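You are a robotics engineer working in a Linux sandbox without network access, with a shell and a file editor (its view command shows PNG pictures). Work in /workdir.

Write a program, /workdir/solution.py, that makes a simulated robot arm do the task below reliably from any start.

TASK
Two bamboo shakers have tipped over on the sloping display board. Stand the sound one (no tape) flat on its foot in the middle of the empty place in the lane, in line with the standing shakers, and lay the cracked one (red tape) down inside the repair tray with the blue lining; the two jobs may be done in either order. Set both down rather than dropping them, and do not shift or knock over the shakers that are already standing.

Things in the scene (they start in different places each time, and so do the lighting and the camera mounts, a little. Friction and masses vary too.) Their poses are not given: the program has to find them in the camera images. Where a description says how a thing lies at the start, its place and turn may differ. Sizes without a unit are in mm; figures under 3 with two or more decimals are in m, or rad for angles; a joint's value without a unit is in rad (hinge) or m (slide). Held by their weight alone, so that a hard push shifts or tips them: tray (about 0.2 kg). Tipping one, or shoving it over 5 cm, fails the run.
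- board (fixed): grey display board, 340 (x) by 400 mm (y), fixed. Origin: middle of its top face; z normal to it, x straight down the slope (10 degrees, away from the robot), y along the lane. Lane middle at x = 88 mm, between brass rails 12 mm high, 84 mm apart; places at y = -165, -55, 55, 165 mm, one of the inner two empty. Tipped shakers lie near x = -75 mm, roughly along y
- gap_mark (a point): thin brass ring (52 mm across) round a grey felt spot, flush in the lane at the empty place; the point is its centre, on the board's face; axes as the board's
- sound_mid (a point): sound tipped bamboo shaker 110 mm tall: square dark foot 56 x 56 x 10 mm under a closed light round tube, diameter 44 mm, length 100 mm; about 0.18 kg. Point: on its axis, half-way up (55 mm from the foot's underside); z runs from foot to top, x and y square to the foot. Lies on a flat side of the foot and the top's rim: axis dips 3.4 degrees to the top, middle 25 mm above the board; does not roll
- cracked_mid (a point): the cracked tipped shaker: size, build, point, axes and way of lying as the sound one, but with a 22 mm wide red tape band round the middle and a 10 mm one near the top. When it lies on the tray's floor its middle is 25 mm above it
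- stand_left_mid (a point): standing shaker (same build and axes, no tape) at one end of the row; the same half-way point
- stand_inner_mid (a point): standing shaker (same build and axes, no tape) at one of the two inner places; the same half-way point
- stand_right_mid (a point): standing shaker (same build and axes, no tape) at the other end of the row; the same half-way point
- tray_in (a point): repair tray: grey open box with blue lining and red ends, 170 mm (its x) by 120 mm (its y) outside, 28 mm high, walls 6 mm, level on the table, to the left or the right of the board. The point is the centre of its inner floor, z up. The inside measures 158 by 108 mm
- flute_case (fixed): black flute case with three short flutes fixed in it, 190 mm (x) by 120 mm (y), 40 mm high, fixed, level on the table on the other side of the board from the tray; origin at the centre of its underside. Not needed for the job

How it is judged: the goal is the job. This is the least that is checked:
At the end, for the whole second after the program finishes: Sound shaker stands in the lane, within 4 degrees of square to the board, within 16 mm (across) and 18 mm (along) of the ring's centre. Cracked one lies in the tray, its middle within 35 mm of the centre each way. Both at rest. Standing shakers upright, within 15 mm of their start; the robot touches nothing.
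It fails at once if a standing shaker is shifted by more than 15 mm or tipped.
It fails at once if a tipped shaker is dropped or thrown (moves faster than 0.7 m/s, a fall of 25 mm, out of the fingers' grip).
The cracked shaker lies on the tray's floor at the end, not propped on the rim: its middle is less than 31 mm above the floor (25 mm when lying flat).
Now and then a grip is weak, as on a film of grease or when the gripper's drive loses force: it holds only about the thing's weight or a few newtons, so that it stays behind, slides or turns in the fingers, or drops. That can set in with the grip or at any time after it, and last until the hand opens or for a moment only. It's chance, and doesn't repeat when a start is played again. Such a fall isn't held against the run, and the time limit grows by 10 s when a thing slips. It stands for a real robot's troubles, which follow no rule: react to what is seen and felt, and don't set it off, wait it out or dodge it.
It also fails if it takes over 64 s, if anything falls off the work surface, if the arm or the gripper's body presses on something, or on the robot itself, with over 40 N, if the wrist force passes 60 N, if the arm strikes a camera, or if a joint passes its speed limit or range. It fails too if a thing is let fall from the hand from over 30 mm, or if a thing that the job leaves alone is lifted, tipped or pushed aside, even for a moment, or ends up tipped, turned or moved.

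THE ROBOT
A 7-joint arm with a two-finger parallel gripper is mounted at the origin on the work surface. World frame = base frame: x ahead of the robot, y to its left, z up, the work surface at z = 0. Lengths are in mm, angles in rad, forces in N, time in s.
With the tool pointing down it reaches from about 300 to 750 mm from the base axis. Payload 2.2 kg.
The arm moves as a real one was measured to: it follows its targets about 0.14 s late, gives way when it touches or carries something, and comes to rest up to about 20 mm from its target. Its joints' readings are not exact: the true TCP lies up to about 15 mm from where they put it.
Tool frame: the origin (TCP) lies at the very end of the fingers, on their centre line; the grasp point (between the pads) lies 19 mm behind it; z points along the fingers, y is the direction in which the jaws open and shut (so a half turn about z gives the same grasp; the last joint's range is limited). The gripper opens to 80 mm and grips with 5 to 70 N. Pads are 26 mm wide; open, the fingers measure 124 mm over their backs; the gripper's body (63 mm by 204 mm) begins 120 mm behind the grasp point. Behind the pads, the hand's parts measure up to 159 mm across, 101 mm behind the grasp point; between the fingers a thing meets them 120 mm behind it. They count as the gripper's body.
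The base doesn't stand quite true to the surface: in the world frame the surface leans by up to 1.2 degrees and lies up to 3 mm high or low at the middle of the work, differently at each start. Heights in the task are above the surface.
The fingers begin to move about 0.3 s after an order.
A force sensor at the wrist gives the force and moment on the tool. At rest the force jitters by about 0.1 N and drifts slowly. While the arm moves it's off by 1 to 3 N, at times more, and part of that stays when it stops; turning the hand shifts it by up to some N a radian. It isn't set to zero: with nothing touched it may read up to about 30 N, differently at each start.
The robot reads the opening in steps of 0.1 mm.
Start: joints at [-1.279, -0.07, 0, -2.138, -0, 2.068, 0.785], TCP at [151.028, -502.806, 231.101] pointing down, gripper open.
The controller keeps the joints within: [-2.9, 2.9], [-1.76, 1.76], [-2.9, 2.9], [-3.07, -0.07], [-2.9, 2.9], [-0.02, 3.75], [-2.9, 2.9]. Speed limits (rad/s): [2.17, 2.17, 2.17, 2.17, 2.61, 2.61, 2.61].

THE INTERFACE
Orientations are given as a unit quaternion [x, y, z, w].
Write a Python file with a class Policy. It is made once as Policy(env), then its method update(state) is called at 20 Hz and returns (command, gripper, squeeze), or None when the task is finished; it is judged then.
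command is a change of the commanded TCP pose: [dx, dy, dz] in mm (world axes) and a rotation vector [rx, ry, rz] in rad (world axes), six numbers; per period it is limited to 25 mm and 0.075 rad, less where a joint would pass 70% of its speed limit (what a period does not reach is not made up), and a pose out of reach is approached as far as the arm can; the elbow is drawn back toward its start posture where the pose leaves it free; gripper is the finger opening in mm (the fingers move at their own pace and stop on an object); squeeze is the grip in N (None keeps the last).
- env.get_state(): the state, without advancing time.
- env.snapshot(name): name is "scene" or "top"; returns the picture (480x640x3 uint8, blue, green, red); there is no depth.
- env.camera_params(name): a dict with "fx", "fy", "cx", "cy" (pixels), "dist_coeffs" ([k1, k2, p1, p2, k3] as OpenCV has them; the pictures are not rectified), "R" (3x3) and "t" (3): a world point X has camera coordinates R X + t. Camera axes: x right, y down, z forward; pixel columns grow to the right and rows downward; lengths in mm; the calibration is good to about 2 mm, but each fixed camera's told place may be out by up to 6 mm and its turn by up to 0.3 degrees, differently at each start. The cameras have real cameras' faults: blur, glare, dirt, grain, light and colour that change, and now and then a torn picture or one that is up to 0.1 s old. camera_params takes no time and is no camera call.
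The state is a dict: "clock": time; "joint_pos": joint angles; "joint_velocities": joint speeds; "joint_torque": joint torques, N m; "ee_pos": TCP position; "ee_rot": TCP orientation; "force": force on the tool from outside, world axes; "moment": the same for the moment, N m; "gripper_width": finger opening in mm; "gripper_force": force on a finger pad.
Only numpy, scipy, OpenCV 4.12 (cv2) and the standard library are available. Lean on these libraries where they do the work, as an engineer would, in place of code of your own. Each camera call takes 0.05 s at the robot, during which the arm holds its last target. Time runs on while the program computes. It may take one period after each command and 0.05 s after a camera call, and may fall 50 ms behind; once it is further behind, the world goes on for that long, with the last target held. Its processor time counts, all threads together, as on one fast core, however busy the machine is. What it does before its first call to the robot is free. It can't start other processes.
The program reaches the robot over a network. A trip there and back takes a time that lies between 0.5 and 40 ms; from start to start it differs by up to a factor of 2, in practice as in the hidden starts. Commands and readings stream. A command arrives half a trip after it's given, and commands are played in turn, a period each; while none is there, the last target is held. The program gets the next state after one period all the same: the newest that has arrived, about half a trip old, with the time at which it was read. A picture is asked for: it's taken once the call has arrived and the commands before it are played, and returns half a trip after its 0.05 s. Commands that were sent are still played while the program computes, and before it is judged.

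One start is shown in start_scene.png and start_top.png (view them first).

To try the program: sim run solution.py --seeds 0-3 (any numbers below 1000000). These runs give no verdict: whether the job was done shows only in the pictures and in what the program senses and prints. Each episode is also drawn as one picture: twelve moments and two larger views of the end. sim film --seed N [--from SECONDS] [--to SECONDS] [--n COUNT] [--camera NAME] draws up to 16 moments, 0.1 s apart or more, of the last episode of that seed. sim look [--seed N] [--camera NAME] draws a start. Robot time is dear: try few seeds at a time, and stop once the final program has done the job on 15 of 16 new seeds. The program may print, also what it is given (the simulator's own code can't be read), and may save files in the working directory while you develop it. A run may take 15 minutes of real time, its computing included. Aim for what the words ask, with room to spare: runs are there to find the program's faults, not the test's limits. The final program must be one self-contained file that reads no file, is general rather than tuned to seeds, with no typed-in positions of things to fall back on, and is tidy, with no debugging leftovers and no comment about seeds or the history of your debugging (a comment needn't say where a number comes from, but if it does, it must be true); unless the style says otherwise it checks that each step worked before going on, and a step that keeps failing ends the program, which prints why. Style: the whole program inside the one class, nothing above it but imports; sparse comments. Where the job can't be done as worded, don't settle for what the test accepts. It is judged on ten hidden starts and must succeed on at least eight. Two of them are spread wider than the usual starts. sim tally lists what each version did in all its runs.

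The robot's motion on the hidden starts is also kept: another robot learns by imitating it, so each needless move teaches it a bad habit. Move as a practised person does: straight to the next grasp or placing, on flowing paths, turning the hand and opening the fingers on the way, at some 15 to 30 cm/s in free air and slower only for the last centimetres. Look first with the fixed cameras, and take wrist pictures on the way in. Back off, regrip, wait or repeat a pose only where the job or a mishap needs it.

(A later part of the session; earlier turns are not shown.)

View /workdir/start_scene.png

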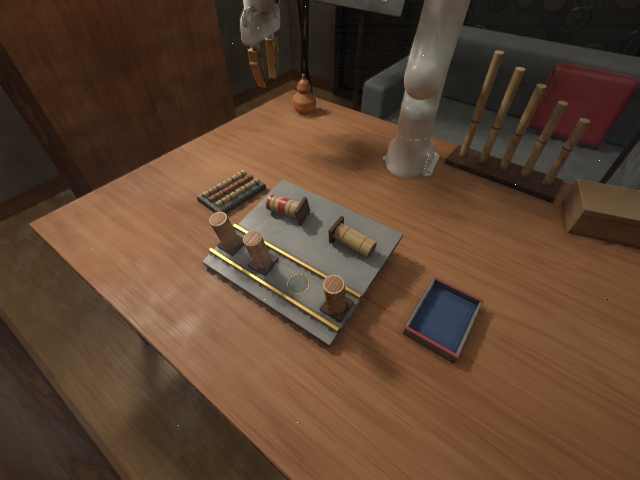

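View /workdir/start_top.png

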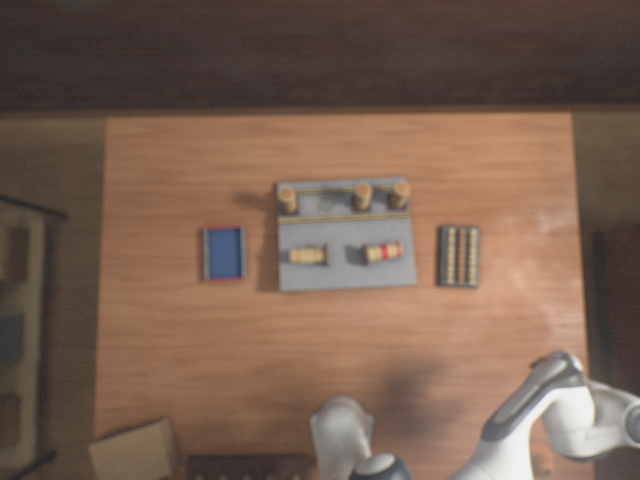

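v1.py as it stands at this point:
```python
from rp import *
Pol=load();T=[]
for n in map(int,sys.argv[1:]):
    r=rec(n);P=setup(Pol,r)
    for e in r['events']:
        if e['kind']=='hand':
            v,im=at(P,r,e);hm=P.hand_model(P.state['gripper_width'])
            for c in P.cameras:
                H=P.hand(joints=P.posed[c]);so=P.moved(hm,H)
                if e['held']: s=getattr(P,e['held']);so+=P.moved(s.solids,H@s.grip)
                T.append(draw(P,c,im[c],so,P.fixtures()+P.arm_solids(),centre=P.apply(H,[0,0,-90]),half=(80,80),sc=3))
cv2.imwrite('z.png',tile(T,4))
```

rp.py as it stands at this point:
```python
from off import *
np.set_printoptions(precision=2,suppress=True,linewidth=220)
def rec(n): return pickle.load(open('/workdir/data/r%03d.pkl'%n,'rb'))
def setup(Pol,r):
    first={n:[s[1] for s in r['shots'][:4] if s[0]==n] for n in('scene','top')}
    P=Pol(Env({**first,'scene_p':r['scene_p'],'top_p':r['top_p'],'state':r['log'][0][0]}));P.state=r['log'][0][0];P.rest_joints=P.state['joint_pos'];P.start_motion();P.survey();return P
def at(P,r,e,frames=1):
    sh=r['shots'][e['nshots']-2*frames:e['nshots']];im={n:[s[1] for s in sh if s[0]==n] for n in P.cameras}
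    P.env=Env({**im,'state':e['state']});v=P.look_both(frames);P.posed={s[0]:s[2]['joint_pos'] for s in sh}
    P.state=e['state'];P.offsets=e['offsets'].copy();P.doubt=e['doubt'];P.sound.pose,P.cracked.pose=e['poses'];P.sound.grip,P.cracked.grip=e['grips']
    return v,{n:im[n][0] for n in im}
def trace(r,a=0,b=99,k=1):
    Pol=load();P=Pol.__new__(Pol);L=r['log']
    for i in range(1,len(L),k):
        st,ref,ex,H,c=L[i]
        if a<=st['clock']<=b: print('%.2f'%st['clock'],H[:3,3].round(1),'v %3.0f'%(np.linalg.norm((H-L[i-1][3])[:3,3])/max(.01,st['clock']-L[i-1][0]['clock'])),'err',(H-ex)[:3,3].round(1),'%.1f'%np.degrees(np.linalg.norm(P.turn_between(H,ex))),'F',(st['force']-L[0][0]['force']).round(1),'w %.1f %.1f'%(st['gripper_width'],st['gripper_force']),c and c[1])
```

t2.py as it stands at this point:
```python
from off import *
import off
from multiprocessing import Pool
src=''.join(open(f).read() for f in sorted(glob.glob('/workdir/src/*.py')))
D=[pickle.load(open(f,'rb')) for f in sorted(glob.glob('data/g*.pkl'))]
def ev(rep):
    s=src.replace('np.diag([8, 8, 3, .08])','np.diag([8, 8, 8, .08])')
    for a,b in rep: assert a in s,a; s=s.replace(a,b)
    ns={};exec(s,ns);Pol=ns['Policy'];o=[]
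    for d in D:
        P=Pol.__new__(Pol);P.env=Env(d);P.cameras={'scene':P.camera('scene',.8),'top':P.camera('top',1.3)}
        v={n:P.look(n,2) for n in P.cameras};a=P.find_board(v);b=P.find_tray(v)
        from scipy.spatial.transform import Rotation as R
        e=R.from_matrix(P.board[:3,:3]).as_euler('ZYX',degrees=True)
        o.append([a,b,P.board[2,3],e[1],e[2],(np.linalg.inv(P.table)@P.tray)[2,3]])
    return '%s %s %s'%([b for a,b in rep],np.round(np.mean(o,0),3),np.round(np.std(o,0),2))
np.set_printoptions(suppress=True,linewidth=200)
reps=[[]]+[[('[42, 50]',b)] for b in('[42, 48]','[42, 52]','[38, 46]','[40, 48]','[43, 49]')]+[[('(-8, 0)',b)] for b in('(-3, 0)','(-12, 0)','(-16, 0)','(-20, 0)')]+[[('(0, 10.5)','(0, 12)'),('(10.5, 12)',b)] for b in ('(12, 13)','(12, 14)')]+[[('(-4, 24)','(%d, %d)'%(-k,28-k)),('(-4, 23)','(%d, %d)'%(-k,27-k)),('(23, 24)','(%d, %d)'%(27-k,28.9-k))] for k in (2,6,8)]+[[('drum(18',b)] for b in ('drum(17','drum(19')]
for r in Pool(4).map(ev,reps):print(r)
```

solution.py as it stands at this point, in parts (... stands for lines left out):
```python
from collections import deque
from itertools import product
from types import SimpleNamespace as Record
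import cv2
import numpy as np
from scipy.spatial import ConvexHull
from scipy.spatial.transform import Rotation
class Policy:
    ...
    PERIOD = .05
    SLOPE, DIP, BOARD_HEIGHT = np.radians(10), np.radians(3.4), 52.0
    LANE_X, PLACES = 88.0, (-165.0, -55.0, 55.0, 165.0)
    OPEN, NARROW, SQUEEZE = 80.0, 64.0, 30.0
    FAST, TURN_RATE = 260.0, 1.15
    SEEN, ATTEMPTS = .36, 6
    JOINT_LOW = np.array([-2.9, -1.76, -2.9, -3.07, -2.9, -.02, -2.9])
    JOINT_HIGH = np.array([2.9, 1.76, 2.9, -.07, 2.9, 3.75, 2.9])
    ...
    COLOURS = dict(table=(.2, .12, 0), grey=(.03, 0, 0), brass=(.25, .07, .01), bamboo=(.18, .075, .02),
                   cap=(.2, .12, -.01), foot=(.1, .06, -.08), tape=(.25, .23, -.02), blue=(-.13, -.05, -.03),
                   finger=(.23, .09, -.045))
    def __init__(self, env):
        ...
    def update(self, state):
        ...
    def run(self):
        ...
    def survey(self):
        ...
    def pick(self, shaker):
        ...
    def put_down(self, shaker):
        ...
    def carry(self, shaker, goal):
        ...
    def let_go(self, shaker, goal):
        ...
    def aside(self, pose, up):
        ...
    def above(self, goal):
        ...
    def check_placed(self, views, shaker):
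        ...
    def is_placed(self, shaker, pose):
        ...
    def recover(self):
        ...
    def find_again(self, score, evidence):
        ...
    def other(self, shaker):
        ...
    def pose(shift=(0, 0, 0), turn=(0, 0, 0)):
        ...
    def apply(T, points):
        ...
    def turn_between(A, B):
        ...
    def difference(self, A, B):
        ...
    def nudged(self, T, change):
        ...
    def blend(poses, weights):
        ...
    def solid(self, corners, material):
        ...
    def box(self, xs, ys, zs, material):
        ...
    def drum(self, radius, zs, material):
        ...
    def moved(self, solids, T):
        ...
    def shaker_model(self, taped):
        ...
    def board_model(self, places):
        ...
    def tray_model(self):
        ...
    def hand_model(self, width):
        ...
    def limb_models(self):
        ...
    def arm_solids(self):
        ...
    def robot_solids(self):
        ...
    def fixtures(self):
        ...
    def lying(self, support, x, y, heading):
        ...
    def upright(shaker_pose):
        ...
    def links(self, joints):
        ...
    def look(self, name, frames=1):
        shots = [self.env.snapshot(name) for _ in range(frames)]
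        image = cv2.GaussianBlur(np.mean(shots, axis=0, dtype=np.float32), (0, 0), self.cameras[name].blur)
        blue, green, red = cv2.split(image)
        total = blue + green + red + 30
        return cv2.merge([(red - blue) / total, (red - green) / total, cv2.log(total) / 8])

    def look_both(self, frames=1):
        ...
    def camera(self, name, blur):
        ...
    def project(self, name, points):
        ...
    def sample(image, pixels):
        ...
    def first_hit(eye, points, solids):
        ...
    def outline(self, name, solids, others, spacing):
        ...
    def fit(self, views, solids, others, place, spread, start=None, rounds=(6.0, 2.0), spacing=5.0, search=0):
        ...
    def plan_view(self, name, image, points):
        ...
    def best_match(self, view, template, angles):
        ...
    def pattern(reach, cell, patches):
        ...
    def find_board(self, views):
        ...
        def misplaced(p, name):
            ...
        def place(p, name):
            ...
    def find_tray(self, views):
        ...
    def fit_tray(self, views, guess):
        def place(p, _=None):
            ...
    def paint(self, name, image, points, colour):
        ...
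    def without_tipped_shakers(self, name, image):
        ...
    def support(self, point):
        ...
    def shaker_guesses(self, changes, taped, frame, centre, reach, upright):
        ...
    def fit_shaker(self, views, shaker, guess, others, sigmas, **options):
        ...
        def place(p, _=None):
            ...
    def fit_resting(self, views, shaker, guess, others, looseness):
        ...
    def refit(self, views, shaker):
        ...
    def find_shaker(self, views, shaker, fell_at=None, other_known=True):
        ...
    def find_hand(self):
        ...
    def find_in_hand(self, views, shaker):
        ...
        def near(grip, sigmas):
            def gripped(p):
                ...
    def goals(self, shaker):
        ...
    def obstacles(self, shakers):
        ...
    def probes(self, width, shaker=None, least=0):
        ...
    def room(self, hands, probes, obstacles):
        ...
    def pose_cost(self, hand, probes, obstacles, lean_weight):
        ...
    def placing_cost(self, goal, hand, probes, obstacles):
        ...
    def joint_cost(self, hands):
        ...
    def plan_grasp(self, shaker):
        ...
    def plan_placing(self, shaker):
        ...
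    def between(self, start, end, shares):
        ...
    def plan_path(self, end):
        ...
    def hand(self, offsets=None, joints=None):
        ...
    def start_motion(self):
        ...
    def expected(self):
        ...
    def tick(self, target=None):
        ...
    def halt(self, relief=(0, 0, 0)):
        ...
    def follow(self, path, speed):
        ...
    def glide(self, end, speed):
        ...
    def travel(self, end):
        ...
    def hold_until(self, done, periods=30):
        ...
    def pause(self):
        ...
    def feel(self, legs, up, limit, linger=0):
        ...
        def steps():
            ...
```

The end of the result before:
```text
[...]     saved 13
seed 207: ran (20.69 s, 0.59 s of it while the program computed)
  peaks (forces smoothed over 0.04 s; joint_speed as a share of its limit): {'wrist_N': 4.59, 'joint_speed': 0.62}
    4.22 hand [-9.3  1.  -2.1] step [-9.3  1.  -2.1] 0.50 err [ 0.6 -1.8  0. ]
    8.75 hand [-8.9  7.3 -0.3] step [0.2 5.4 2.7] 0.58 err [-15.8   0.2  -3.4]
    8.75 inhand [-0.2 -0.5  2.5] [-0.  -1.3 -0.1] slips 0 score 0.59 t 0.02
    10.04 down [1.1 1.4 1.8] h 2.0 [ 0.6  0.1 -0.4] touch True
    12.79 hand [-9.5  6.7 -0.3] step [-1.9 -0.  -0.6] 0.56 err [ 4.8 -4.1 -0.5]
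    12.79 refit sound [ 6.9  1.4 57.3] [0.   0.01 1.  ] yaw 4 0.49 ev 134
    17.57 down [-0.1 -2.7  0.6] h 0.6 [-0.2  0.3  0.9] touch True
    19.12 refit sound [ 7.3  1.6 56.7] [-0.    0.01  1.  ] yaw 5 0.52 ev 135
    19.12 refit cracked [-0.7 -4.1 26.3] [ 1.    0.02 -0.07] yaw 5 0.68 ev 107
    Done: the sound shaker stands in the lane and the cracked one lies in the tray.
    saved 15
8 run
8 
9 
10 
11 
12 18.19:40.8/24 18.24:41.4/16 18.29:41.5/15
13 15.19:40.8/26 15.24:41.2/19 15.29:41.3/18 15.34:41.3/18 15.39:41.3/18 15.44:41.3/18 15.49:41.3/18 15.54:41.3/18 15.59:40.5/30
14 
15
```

```bash
cd /workdir; sed -i 's/cv2.imwrite(.z.png.,tile(T,4))/cv2.imwrite("z.png",tile(T[:16],4))/' v1.py; python3 v1.py 14; python3 -c "
from rp import *
trace(rec(9),8.3,11.7,1);print();trace(rec(15),8.6,11.7,2)"; sim film --seed 202 --from 9.6 --to 11.8 --n 12
```

View /workdir/z.png

```text
8.34 [638.8  69.9 124.3] v  79 err [-1.9  1.1  1.3] 3.5 F [-1.6 -3.3 -2.6] w 41.7 29.9 0.0
8.39 [642.2  68.7 122.5] v  80 err [-2.9  1.2  1.4] 3.4 F [-2.1 -1.8 -2.5] w 41.7 29.9 0.0
8.44 [645.6  67.5 120.6] v  81 err [-3.9  1.3  1.3] 3.4 F [-1.8 -1.2 -2.6] w 41.7 29.9 0.0
8.49 [648.9  66.3 118.6] v  81 err [-4.9  1.4  1.2] 3.4 F [-0.6 -3.1 -3.2] w 41.7 29.9 0.0
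8.54 [652.   65.1 116.5] v  78 err [-5.9  1.5  1. ] 3.3 F [-0.1 -2.4 -2.8] w 41.7 29.9 0.0
8.59 [654.6  63.9 114.3] v  72 err [-7.2  1.3  0.6] 3.2 F [-1.8 -3.8 -2.6] w 41.7 29.9 0.0
8.64 [656.5  62.5 112.3] v  63 err [-8.5  1.   0. ] 3.0 F [-2.7 -2.3 -3.3] w 41.7 29.9 0.0
8.69 [657.6  61.3 110.2] v  53 err [-10.    0.6  -0.8] 2.6 F [-2.6 -2.3 -3.6] w 41.7 29.9 0.0
8.74 [658.1  60.2 108.4] v  44 err [-11.3   0.   -1.8] 2.2 F [-3.  -2.  -3.7] w 41.7 29.9 0.0
8.79 [658.2  59.3 106.9] v  34 err [-12.2  -0.5  -2.7] 1.7 F [-2.6 -1.1 -4.4] w 41.7 29.9 0.0
8.84 [657.8  63.2 106.3] v  79 err [-12.7  -0.9  -3.6] 1.1 F [-3. -2. -4.] w 41.7 29.9 0.0
9.07 [660.   63.8 106.9] v  10 err [-10.7  -0.2  -2.9] 0.5 F [-2.4 -1.4 -3. ] w 41.7 29.9 0.0
9.12 [660.2  63.9 107.1] v   5 err [-10.5  -0.1  -2.7] 0.6 F [-2.  -1.4 -3. ] w 41.7 29.9 0.0
9.18 [660.3  64.  107.3] v   6 err [-10.4   0.   -2.5] 0.6 F [-2.2 -1.5 -2.8] w 41.7 29.9 0.0
9.22 [660.4  64.2 107.3] v   5 err [-10.3   0.2  -2.3] 0.7 F [-2.2 -1.4 -2.9] w 41.7 29.9 0.0
9.28 [660.5  64.5 107.3] v   5 err [-10.1   0.6  -1.9] 0.7 F [-1.7 -1.4 -3.2] w 41.7 29.9 0.0
9.32 [660.5  64.6 107.2] v   4 err [-10.    0.9  -1.2] 0.7 F [-2.2 -0.9 -3.3] w 41.7 29.9 0.0
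9.38 [660.6  64.6 107. ] v   3 err [-9.8  1.1  0.1] 0.8 F [-2.2 -1.1 -3.2] w 41.7 29.9 0.0
9.43 [660.6  64.6 106.9] v   3 err [-9.5  1.5  2.1] 0.8 F [-2.6 -1.3 -3. ] w 41.7 29.9 0.0
9.47 [660.7  64.4 106.7] v   5 err [-9.2  1.8  4.5] 0.8 F [-2.  -1.3 -3.5] w 41.7 29.9 0.0
9.53 [660.8  64.1 106.4] v   9 err [-8.8  2.   7.2] 0.9 F [-2.2 -1.5 -3.1] w 41.7 29.9 0.0
9.57 [660.9  63.8 105.7] v  16 err [-8.3  2.2  9.6] 0.9 F [-2.4 -1.7 -2.3] w 41.7 29.9 0.0
9.62 [661.1  63.4 104.5] v  24 err [-7.8  2.3 11.4] 0.9 F [-2.8 -1.2 -2.4] w 41.7 29.9 0.0
9.68 [661.2  62.9 102.9] v  35 err [-7.3  2.2 12.3] 0.9 F [-2.4 -1.2 -2.8] w 41.7 29.9 0.0
9.72 [661.4  62.5 100.7] v  45 err [-6.9  2.1 12.3] 0.9 F [-2.2 -0.9 -2.5] w 41.7 29.9 0.0
9.78 [661.5  62.2  98. ] v  53 err [-6.5  1.9 11.4] 0.8 F [-1.7 -1.2 -2.9] w 41.7 29.9 0.0
9.82 [661.6  61.9  95. ] v  60 err [-6.2  1.7  9.9] 0.8 F [-2.  -1.1 -2.4] w 41.7 29.9 0.0
9.88 [661.7  61.7  91.9] v  63 err [-5.9  1.5  8.1] 0.8 F [-2.8 -2.1 -2.7] w 41.7 29.9 0.0
9.93 [661.7  61.6  88.7] v  64 err [-5.7  1.3  6.1] 0.8 F [-2.7 -1.9 -2.4] w 41.7 29.9 0.0
9.97 [661.7  61.4  85.6] v  63 err [-5.5  1.2  4.1] 0.7 F [-3.  -1.7 -2.6] w 41.7 29.9 0.0
10.03 [661.6  61.4  82.7] v  57 err [-5.3  1.2  2.4] 0.7 F [-2.4 -2.2 -2.8] w 41.7 29.9 0.0
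10.07 [661.8  61.5  80.3] v  49 err [-4.9  1.2  1.2] 0.7 F [-4.  -1.4  3.7] w 41.7 29.9 76.0
10.12 [663.7  61.7  80.2] v  38 err [-2.9  1.4  2.3] 0.7 F [-2.  -1.7  0.3] w 41.7 29.9 76.0
10.18 [664.7  61.8  80.1] v  21 err [-1.6  1.5  3.4] 0.8 F [-2.2 -1.3 -1.3] w 41.7 29.9 76.0
10.22 [665.5  61.9  80.3] v  16 err [-1.2  1.6  1.4] 0.8 F [-2.4 -1.7 -2.8] w 41.7 29.9 76.0
10.28 [666.   62.   80.6] v  13 err [-1.2  1.7 -1.1] 0.9 F [-1.8 -1.9 -3.2] w 41.7 29.9 76.0
10.32 [666.3  62.2  80.9] v   8 err [-0.9  1.9 -0.9] 0.9 F [-2.4 -2.  -2.9] w 41.7 29.9 76.0
10.38 [666.5  62.4  81. ] v   6 err [-0.7  2.1 -0.7] 0.9 F [-2.3 -1.4 -3. ] w 41.7 29.9 76.0
10.43 [666.6  62.5  81. ] v   3 err [-0.6  2.2 -0.7] 1.0 F [-2.1 -1.7 -3.4] w 41.8 21.5 76.0
10.47 [666.6  62.7  81. ] v   3 err [-0.6  2.4 -0.8] 1.0 F [-3.  -1.5 -1.7] w 44.5 0.0 76.0
10.53 [667.1  62.8  81.4] v  13 err [-0.1  2.6 -0.4] 1.1 F [-3.  -1.8 -1.3] w 48.6 0.0 76.0
10.57 [667.9  63.   82.1] v  21 err [0.7 2.7 0.3] 1.1 F [-2.6 -2.2 -1.1] w 53.3 0.0 76.0
10.62 [668.7  63.2  82.8] v  23 err [1.5 2.9 1.1] 1.2 F [-1.9 -1.4 -0.9] w 58.2 0.0 76.0
10.68 [669.5  63.1  83.5] v  21 err [2.3 2.8 1.7] 1.2 F [-2.6 -1.7 -0.9] w 63.1 0.0 76.0
10.72 [670.1  62.9  84. ] v  17 err [3.1 2.6 1.9] 1.2 F [-2.7 -1.7 -1.1] w 68.1 0.0 76.0
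10.78 [670.8  62.7  84.7] v  18 err [4.1 2.4 1.4] 1.2 F [-2.1 -1.9 -1.1] w 72.8 0.0 76.0
10.82 [671.5  62.6  85.4] v  21 err [ 5.6  2.2 -0. ] 1.2 F [-2.6 -1.6 -1.3] w 74.8 0.0 76.0
10.88 [671.9  62.6  86.5] v  24 err [ 7.3  2.1 -2.6] 1.2 F [-2.4 -1.2 -1.6] w 75.6 0.0 76.0
10.93 [671.9  62.7  88.5] v  40 err [ 9.2  1.9 -5.9] 1.1 F [-1.8 -2.2 -1.9] w 75.9 0.0 76.0
10.97 [671.3  62.6  91.7] v  64 err [11.   1.7 -9.5] 1.0 F [-2.1 -2.  -1.9] w 76.0 0.0 76.0
11.03 [670.6  62.6  96.3] v  94 err [ 13.1   1.3 -12.7] 0.9 F [-2.2 -2.6 -1.6] w 76.0 0.0 80.0
11.07 [669.7  62.5 102.5] v 125 err [ 15.2   0.9 -15.1] 0.8 F [-1.9 -2.2 -2.2] w 76.0 0.0 80.0
11.12 [668.6  62.3 110. ] v 153 err [ 17.3   0.5 -16.4] 0.7 F [-1.  -1.7 -1.1] w 76.0 0.0 80.0
11.18 [667.2  62.1 118.9] v 179 err [ 19.1   0.  -16.5] 0.6 F [-1.3 -2.2 -1.7] w 76.0 0.0 80.0
11.22 [665.1  61.7 128.4] v 196 err [ 20.2  -0.4 -15.7] 0.5 F [-1.5 -2.  -1.2] w 76.0 0.0 80.0
11.28 [662.1  61.2 138.2] v 205 err [ 20.4  -0.5 -14.3] 0.5 F [-2.2 -1.4 -1.2] w 76.0 0.0 80.0
11.32 [658.   60.3 147.8] v 209 err [ 19.7  -0.2 -12.4] 0.6 F [-1.7 -1.2 -1.2] w 76.0 0.0 80.0
11.38 [652.8  59.  156.8] v 210 err [ 18.    0.8 -10.2] 0.9 F [-3.  -1.  -1.6] w 76.1 0.0 80.0
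11.43 [646.7  57.3 165. ] v 207 err [15.5  2.5 -7.9] 1.4 F [-3.9 -1.4 -2.3] w 78.3 0.0 80.0
11.47 [640.   55.  172.3] v 204 err [12.6  4.5 -5.6] 2.0 F [-1.9 -1.6 -1.4] w 79.5 0.0 80.0
11.53 [633.   52.  178.7] v 199 err [ 9.5  6.7 -3.3] 2.6 F [-2.4 -0.7 -2.1] w 79.9 0.0 80.0
11.57 [625.9  48.4 184.2] v 193 err [ 6.5  8.6 -1.3] 3.2 F [-1.5 -2.5  0.3] w 80.0 0.0 80.0
11.62 [618.6  44.4 188.5] v 188 err [ 3.4 10.2 -0.2] 3.6 F [-1.4 -1.8  1. ] w 80.0 0.0 80.0
11.68 [611.4  39.8 191.8] v 183 err [ 0.5 11.2  0.3] 3.8 F [-0.5 -1.3  0.8] w 80.0 0.0 80.0

8.65 [593.2  44.1 118.9] v  79 err [-14.3   0.5  -0.9] 1.7 F [-2.4  2.7 -2.7] w 41.5 30.0 0.0
8.75 [592.6  48.9 117.8] v 108 err [-15.7   0.2  -3.4] 0.8 F [-2.8  1.6 -2.5] w 41.5 30.0 0.0
9.09 [595.6  49.3 119.2] v   2 err [-12.8   0.6  -2. ] 0.8 F [-2.7  2.5 -2.1] w 41.5 30.0 0.0
9.19 [595.8  49.5 119.3] v   4 err [-12.5   0.8  -1.7] 0.9 F [-2.6  2.7 -1.8] w 41.5 30.0 0.0
9.29 [596.2  49.7 119.5] v   7 err [-11.8   1.4  -0.2] 0.9 F [-2.6  2.5 -2.1] w 41.5 30.0 0.0
9.39 [597.1  49.4 120. ] v  14 err [-10.1   2.    3.7] 0.9 F [-2.9  2.4 -2. ] w 41.5 30.0 0.0
9.49 [599.   48.5 119.6] v  25 err [-7.   2.6  8.8] 1.0 F [-3.2  2.5 -1.4] w 41.5 30.0 0.0
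9.59 [601.1  47.3 116.8] v  41 err [-3.6  2.9 12. ] 0.9 F [-2.1  2.3 -1.1] w 41.5 30.0 0.0
9.69 [602.5  46.3 111.7] v  57 err [-1.2  2.8 11.5] 0.9 F [-2.1  1.7 -2.6] w 41.5 30.0 0.0
9.79 [603.   45.5 105.2] v  68 err [-0.1  2.3  8.3] 0.8 F [-2.2  2.3 -2.3] w 41.5 30.0 0.0
9.89 [602.9  45.   98.8] v  63 err [0.3 1.8 4.3] 0.7 F [-2.5  2.6 -1.8] w 41.5 30.0 0.0
9.99 [602.7  44.7  93.4] v  50 err [0.5 1.5 1.3] 0.7 F [-2.7  2.4 -2.6] w 41.5 30.0 0.0
10.09 [604.   44.7  91.3] v  25 err [2.3 1.5 1.6] 0.7 F [-2.1  2.3  0.9] w 41.5 30.0 76.0
10.19 [604.5  44.5  91.4] v   1 err [2.6 1.3 0.7] 0.7 F [-2.1  2.9 -0.2] w 41.5 30.0 76.0
10.29 [604.5  44.5  91.3] v   1 err [ 2.1  1.4 -2.2] 0.6 F [-2.3  2.7  0.1] w 41.5 30.0 76.0
10.39 [604.6  44.5  91.3] v   1 err [ 2.2  1.4 -2.2] 0.6 F [-2.3  2.5  0.2] w 41.7 21.2 76.0
10.49 [604.6  44.6  91.3] v   1 err [ 2.2  1.5 -2.3] 0.7 F [-2.5  2.3 -0. ] w 48.5 0.0 76.0
10.59 [604.6  44.6  91.2] v   3 err [ 2.1  1.4 -2.4] 0.7 F [-2.4  2.4 -0.1] w 58.0 0.0 76.0
10.69 [604.6  44.4  91.2] v   4 err [ 2.3  1.2 -2.8] 0.6 F [-2.9  2.  -0.2] w 68.0 0.0 76.0
10.79 [605.2  44.3  92.7] v  26 err [ 4.1  1.  -4.5] 0.6 F [-2.8  3.  -1.8] w 74.8 0.0 76.0
10.89 [606.4  44.8  98.5] v  70 err [ 8.6  1.2 -7.6] 0.9 F [-2.2  2.3 -1.5] w 75.9 0.0 76.0
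10.99 [605.5  45.5 108.8] v 117 err [ 13.2   1.4 -11.8] 0.8 F [-1.8  2.1 -0.5] w 76.0 0.0 80.0
11.09 [602.8  46.4 123.8] v 163 err [ 17.    1.7 -14.2] 0.7 F [-2.9  2.3 -1. ] w 76.0 0.0 80.0
11.19 [597.4  46.8 141.7] v 194 err [ 18.2   1.9 -13.9] 0.5 F [ 0.   2.3 -0. ] w 76.0 0.0 80.0
11.29 [588.6  44.8 160.2] v 209 err [ 16.3   1.9 -11.5] 0.7 F [-1.7  2.8  0.9] w 76.0 0.0 80.0
11.39 [576.6  39.  176.8] v 215 err [11.7  2.6 -8. ] 1.5 F [-0.6  3.1  0.1] w 78.3 0.0 80.0
11.49 [562.2  30.3 190.1] v 213 err [ 5.4  4.9 -4.3] 2.7 F [-3.   2.6  3.1] w 79.9 0.0 80.0
11.59 [546.6  20.4 199.2] v 202 err [-1.5  7.8 -2.1] 3.6 F [-3.7  2.7  3.1] w 80.0 0.0 80.0
11.69 [533.1   9.1 206. ] v 184 err [-5.5  9.2 -0.4] 4.1 F [-1.3  3.3 -0. ] w 80.0 0.0 80.0
picture: /workdir/pics/part_0_202.png
```

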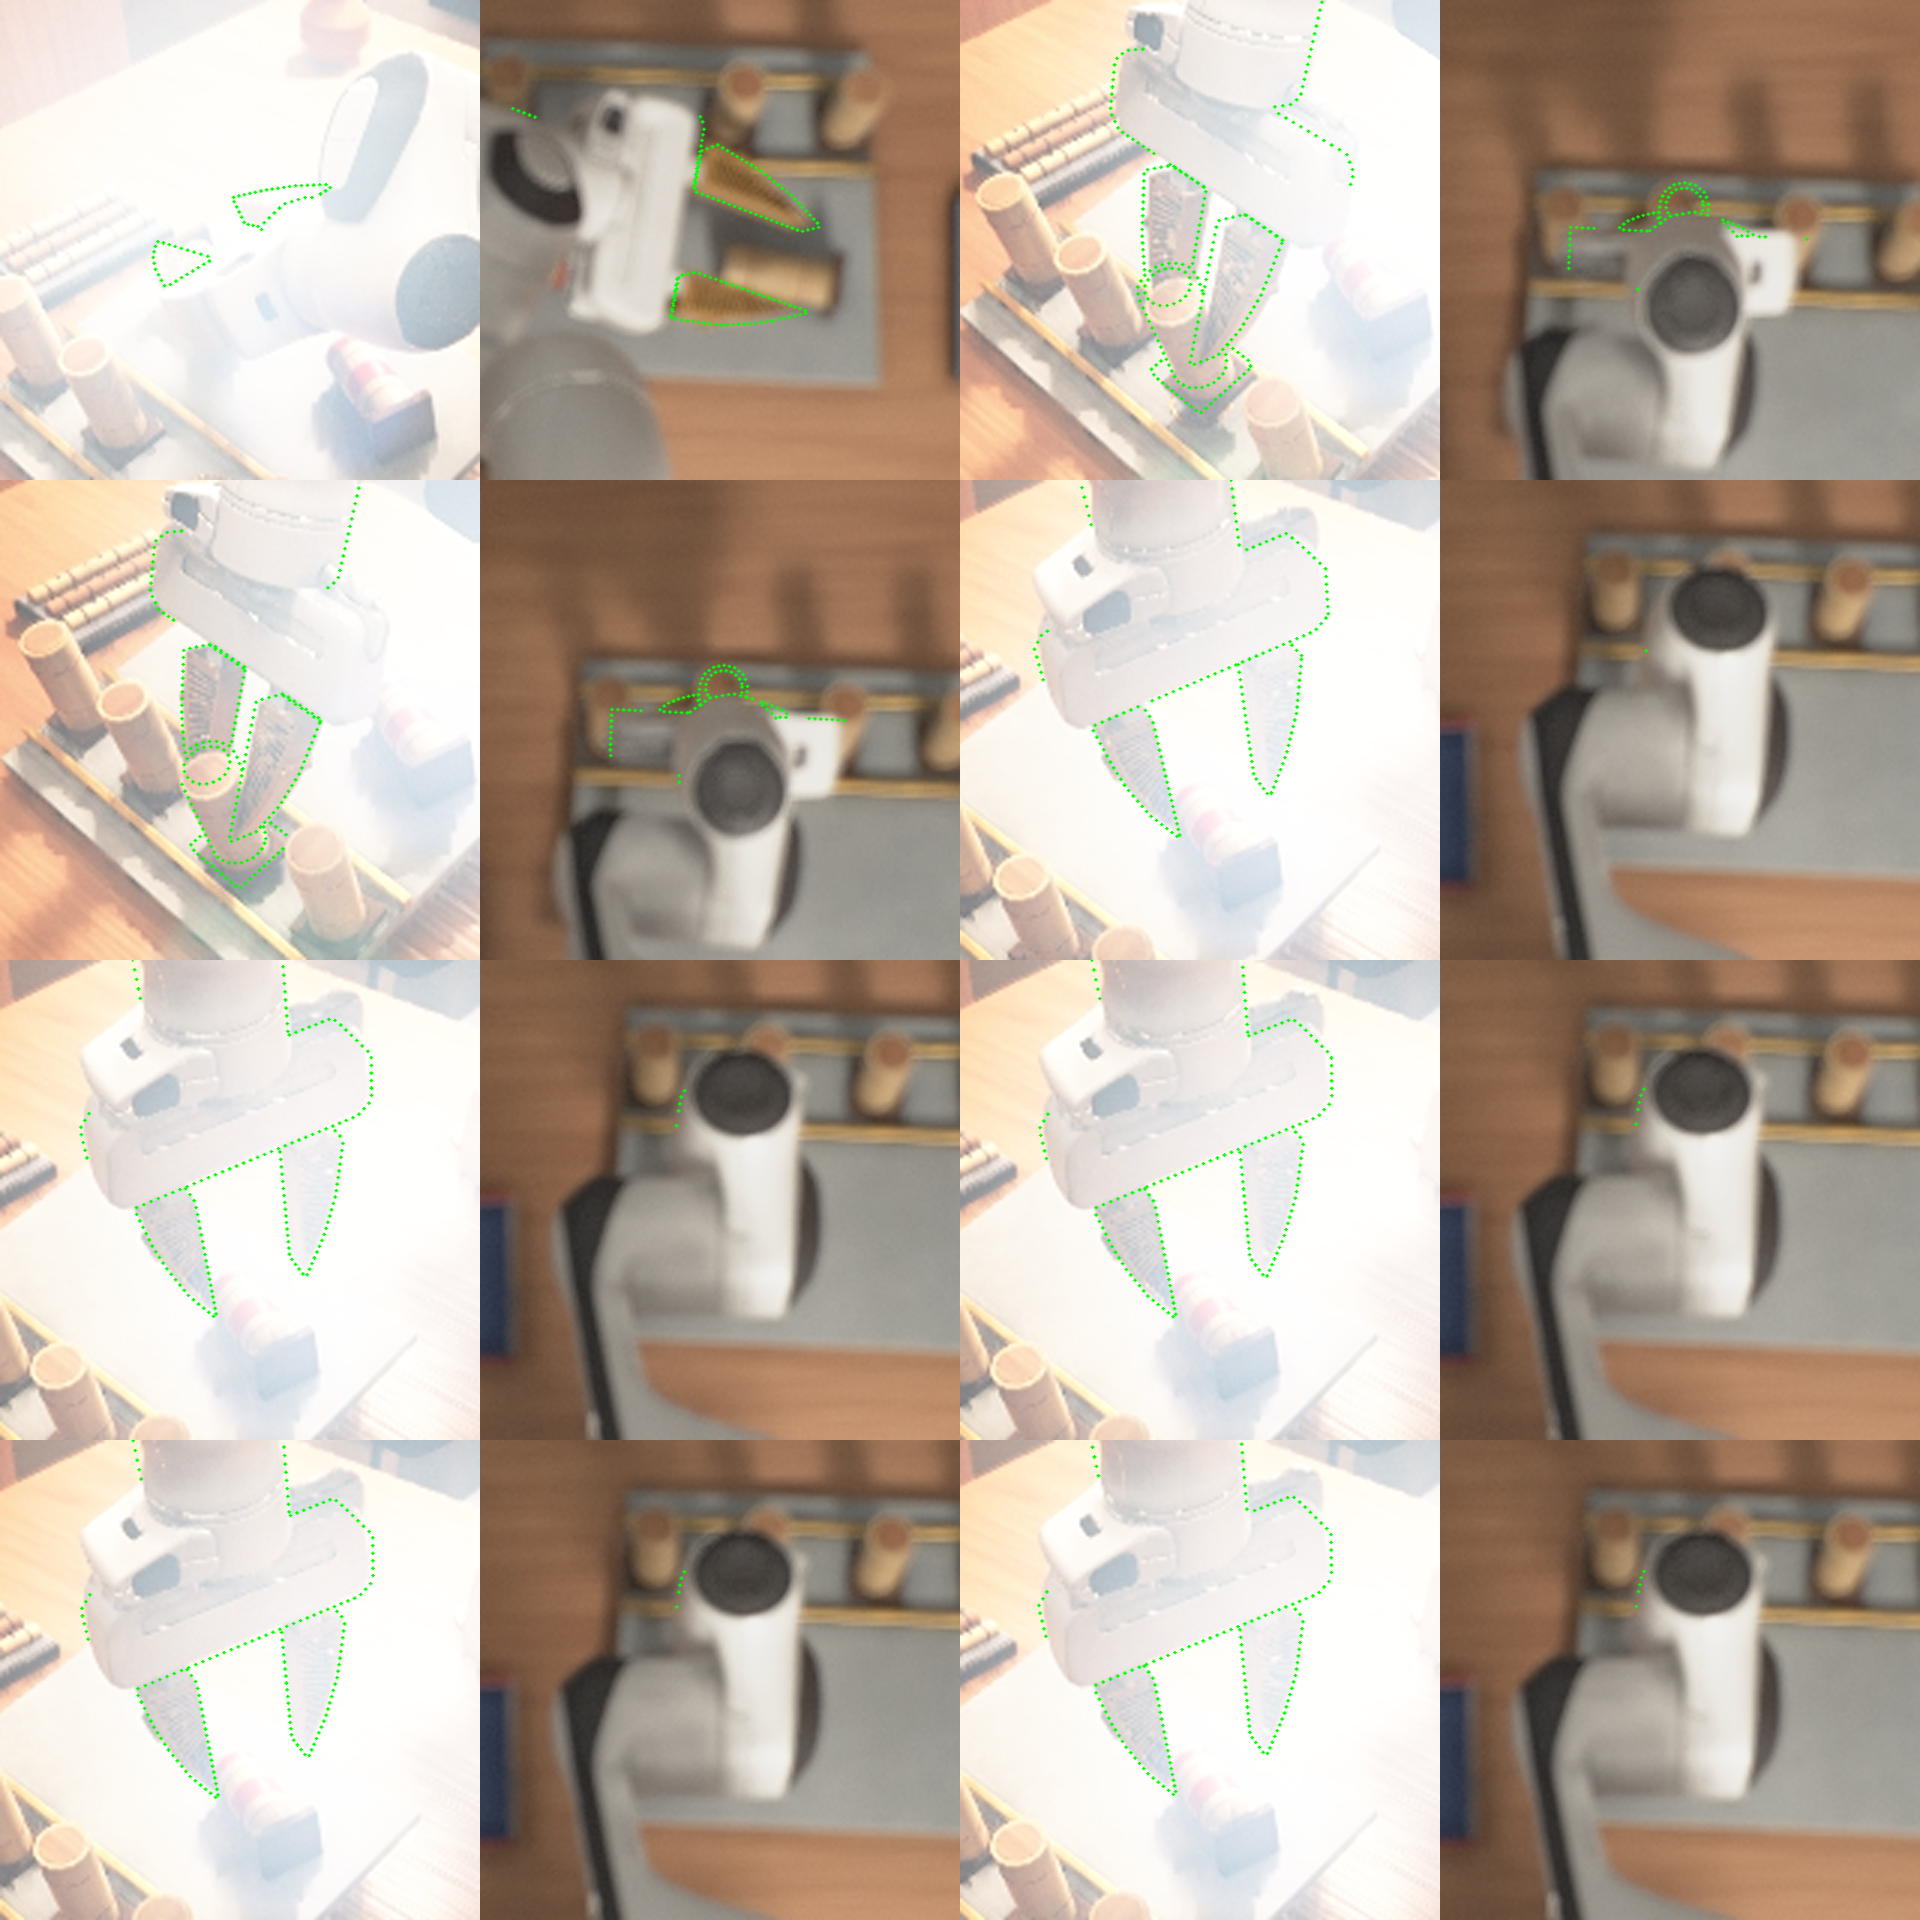

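```bash
cd /workdir; cat > dh.py <<'E'
from rp import *
from multiprocessing import Pool
src=''.join(open(f).read() for f in sorted(glob.glob('/workdir/src/*.py')))
def mk(mode,k,fl,fr):
    add='''        small = cv2.resize(image, None, fx=.25, fy=.25, interpolation=cv2.INTER_AREA)
        dark = cv2.GaussianBlur(cv2.erode(small, np.ones((%d, %d))), (0, 0), %f)
        low = dark.min(2, keepdims=True)
        veil = %s
        image = (image - cv2.resize(veil, image.shape[1::-1])).clip(0)
'''%(k,k,k/4,{'grey':'np.repeat((low-%d).clip(0)*%f,3,2)'%(fl,fr),'col':'dark*((low-%d).clip(0)*%f/(low+1))'%(fl,fr)}[mode]) if mode else ''
    a="        blue, green, red = cv2.split(image)\n";ns={};exec(src.replace(a,add+a),ns);return ns['Policy']
def ev(a):
    Pol=mk(*a);out=[];oth=[]
    for n in (14,5,9,11,12,13,15,0,2):
        r=rec(n);P=setup(Pol,r);f0=P.fit;S=[]
        def ff(*a,**k):
            f=f0(*a,**k);S.append(f);return f
        P.fit=ff;o=[]
        for e in r['events'][:7]:
            del S[:]
            v,im=at(P,r,e)
            if e['kind']=='inhand':P.slips=0;P.find_in_hand(v,getattr(P,e['held']));o.append(S[0].score)
            if e['kind']=='hand':P.offsets=e['before'].copy();P.doubt=np.diag([.004]*7+[3.]*3);P.pause=lambda:[];P.look_both=lambda:v;list(P.find_hand());del P.look_both;o.append(S[0].score)
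            if e['kind']=='refit':o.append(P.refit(v,getattr(P,e['which'])).score)
        if n==14:out=np.array(o)
        else:oth.append(np.mean(o))
    return '%s %s %s'%(a,out,np.array(oth))
if __name__=='__main__':
  for r in Pool(4).map(ev,[('',0,0,0)]+[(m,k,fl,fr) for m in('grey','col') for k in (11,17,25) for fl,fr in ((60,1),(40,1),(40,1.1))]):print(r)
E
OMP_NUM_THREADS=1 python3 dh.py
```

```text
('', 0, 0, 0) [0.52 0.16 0.18 0.22 0.27 0.01 0.26] [0.51 0.57 0.53 0.6  0.52 0.56 0.6  0.62]
('grey', 11, 60, 1) [0.54 0.24 0.32 0.32 0.41 0.04 0.4 ] [0.51 0.57 0.54 0.6  0.52 0.57 0.61 0.63]
('grey', 11, 40, 1) [0.56 0.28 0.35 0.36 0.47 0.09 0.44] [0.53 0.59 0.56 0.6  0.54 0.58 0.63 0.63]
('grey', 11, 40, 1.1) [0.58 0.3  0.38 0.38 0.49 0.12 0.47] [0.53 0.59 0.56 0.6  0.54 0.58 0.63 0.63]
('grey', 17, 60, 1) [0.53 0.22 0.31 0.3  0.39 0.04 0.38] [0.51 0.57 0.53 0.6  0.52 0.57 0.61 0.62]
('grey', 17, 40, 1) [0.55 0.25 0.34 0.33 0.45 0.05 0.43] [0.52 0.58 0.55 0.6  0.53 0.58 0.62 0.63]
('grey', 17, 40, 1.1) [0.56 0.27 0.35 0.35 0.47 0.08 0.45] [0.52 0.58 0.55 0.6  0.53 0.58 0.63 0.63]
('grey', 25, 60, 1) [0.52 0.21 0.29 0.28 0.38 0.03 0.37] [0.51 0.57 0.53 0.6  0.52 0.56 0.61 0.62]
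('grey', 25, 40, 1) [0.53 0.23 0.32 0.31 0.43 0.04 0.41] [0.52 0.58 0.54 0.6  0.53 0.57 0.62 0.63]
('grey', 25, 40, 1.1) [0.54 0.24 0.34 0.32 0.45 0.04 0.43] [0.52 0.58 0.54 0.6  0.53 0.57 0.62 0.63]
('col', 11, 60, 1) [0.54 0.22 0.31 0.31 0.41 0.07 0.41] [0.51 0.57 0.54 0.6  0.52 0.57 0.61 0.63]
('col', 11, 40, 1) [0.57 0.25 0.36 0.35 0.46 0.09 0.46] [0.53 0.59 0.56 0.61 0.53 0.58 0.63 0.64]
('col', 11, 40, 1.1) [0.59 0.27 0.38 0.37 0.49 0.12 0.49] [0.53 0.59 0.57 0.61 0.53 0.58 0.63 0.64]
('col', 17, 60, 1) [0.53 0.21 0.31 0.29 0.39 0.04 0.39] [0.51 0.57 0.53 0.6  0.52 0.57 0.61 0.63]
('col', 17, 40, 1) [0.56 0.24 0.34 0.32 0.44 0.04 0.43] [0.52 0.58 0.56 0.6  0.53 0.58 0.62 0.63]
('col', 17, 40, 1.1) [0.57 0.26 0.36 0.34 0.46 0.06 0.46] [0.52 0.58 0.56 0.6  0.53 0.58 0.62 0.63]
('col', 25, 60, 1) [0.53 0.2  0.29 0.27 0.38 0.03 0.37] [0.51 0.57 0.53 0.6  0.52 0.56 0.61 0.63]
('col', 25, 40, 1) [0.54 0.22 0.32 0.3  0.42 0.04 0.41] [0.51 0.58 0.55 0.6  0.53 0.57 0.62 0.63]
('col', 25, 40, 1.1) [0.55 0.23 0.34 0.31 0.44 0.05 0.43] [0.51 0.58 0.55 0.6  0.53 0.57 0.62 0.63]
```

```bash
cd /workdir; cat > id3.py <<'E'
from rp import *
from scipy.spatial.transform import Rotation as R
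from scipy.signal import savgol_filter as sg
Pol=load();P=Pol.__new__(Pol)
for n in (2,3,4,6,7,8,9,10,11,12,13,15):
    r=rec(n);L=[l for l in r['log'] if l[4] is not None]
    Q=np.array([l[0]['joint_pos'] for l in L]);V=np.array([l[0]['joint_velocities'] for l in L]);t=np.array([l[0]['clock'] for l in L]);A_=np.gradient(V,t,axis=0)
    C=P.links(np.array([-1.279,-0.07,0,-2.138,0,2.068,0.785]))[7];X=[];Y=[];Cs=[]
    for i,l in enumerate(L):
        Cs.append(C);C=P.nudged(C,l[4][0])
    for i in range(3,len(L)):
        if t[i]-t[i-3]>.17:continue
        F=P.links(Q[i]);H=F[7];z=F[:7,:3,2];J=np.vstack([np.cross(z,H[:3,3]-F[:7,:3,3]).T,z.T*300])
        X.append(np.hstack([J*np.tanh(V[i]/.01),J*V[i],J*A_[i],J]));Y.append(P.difference(H,Cs[i])*[1,1,1,300,300,300])
    X=np.vstack(X);Y=np.concatenate(Y);c=np.linalg.solve(X.T@X+np.eye(28)*1e4,X.T@Y)
    X2=X[:,7:];c2=np.linalg.lstsq(X2,Y,rcond=None)[0]
    print(n,'fric mrad',(c[:7]*1000).round(1),'lag',c[7:14],'acc',(c[14:21]*100).round(1),'res %.1f %.1f'%(np.std(X@c-Y),np.std(X2@c2-Y)))
E
python3 id3.py
```

```text
2 fric mrad [ 1.   8.5  4.2  8.  15.9 15.9 16.8] lag [0.16 0.16 0.15 0.17 0.18 0.15 0.18] acc [1.5 1.1 1.2 1.6 0.7 0.8 0.9] res 3.3 4.0
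3 fric mrad [ 5.4  5.6  3.3  5.9 17.1  9.6 15.3] lag [0.16 0.18 0.15 0.19 0.17 0.18 0.18] acc [2.  1.6 0.9 1.3 0.8 1.  1.1] res 3.2 3.8
4 fric mrad [ 4.4  9.6  4.   5.7 19.1 14.9 16.4] lag [0.15 0.14 0.14 0.15 0.16 0.14 0.16] acc [1.5 1.3 1.2 1.3 0.8 1.  1. ] res 2.9 3.7
6 fric mrad [ 3.3  6.6  4.6  4.4 19.7 11.8 17. ] lag [0.16 0.16 0.15 0.18 0.17 0.17 0.18] acc [1.5 1.4 1.2 1.7 0.9 1.  1.1] res 3.2 3.9
7 fric mrad [ 2.2  0.6  2.6  6.5 14.1 10.4 16.8] lag [0.17 0.19 0.15 0.18 0.2  0.17 0.18] acc [1.7 1.1 1.  1.6 0.9 0.9 1.2] res 3.9 4.3
8 fric mrad [ 2.6  8.3  2.6  6.  17.8 16.7 17.3] lag [0.16 0.15 0.15 0.16 0.17 0.14 0.17] acc [1.6 1.4 1.1 1.5 0.9 1.  1. ] res 3.1 3.9
9 fric mrad [ 1.7  4.9  2.1  5.9 17.  14.6 18.4] lag [0.17 0.18 0.16 0.18 0.19 0.15 0.17] acc [1.7 1.6 1.5 1.8 0.8 1.2 1.2] res 3.2 3.9
10 fric mrad [ 0.8  3.6  9.2  5.1 10.4  8.9  4.4] lag [0.15 0.19 0.12 0.2  0.21 0.19 0.22] acc [1.4 1.4 0.8 1.6 0.4 0.7 0.3] res 5.8 6.0
11 fric mrad [-1.   6.5  1.6  5.  15.7 14.2 18.1] lag [0.17 0.19 0.16 0.19 0.2  0.16 0.18] acc [1.8 1.3 0.9 2.  0.8 1.  1.1] res 3.5 4.0
12 fric mrad [ 4.6  4.9  4.2  4.6 17.8 11.2 15.3] lag [0.16 0.18 0.14 0.19 0.17 0.18 0.18] acc [1.9 1.6 0.9 1.5 0.8 1.2 1.1] res 3.3 3.9
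13 fric mrad [ 6.4  6.7  6.1  3.1 13.5 11.7 13.5] lag [0.15 0.16 0.14 0.19 0.17 0.17 0.17] acc [1.5 1.5 0.7 1.6 0.7 1.1 0.9] res 3.1 3.6
15 fric mrad [-0.2  7.5  2.5  4.8 18.2 13.9 18.1] lag [0.18 0.17 0.15 0.17 0.18 0.16 0.17] acc [2.  1.6 1.5 1.8 0.9 1.2 1.2] res 3.4 4.0
```

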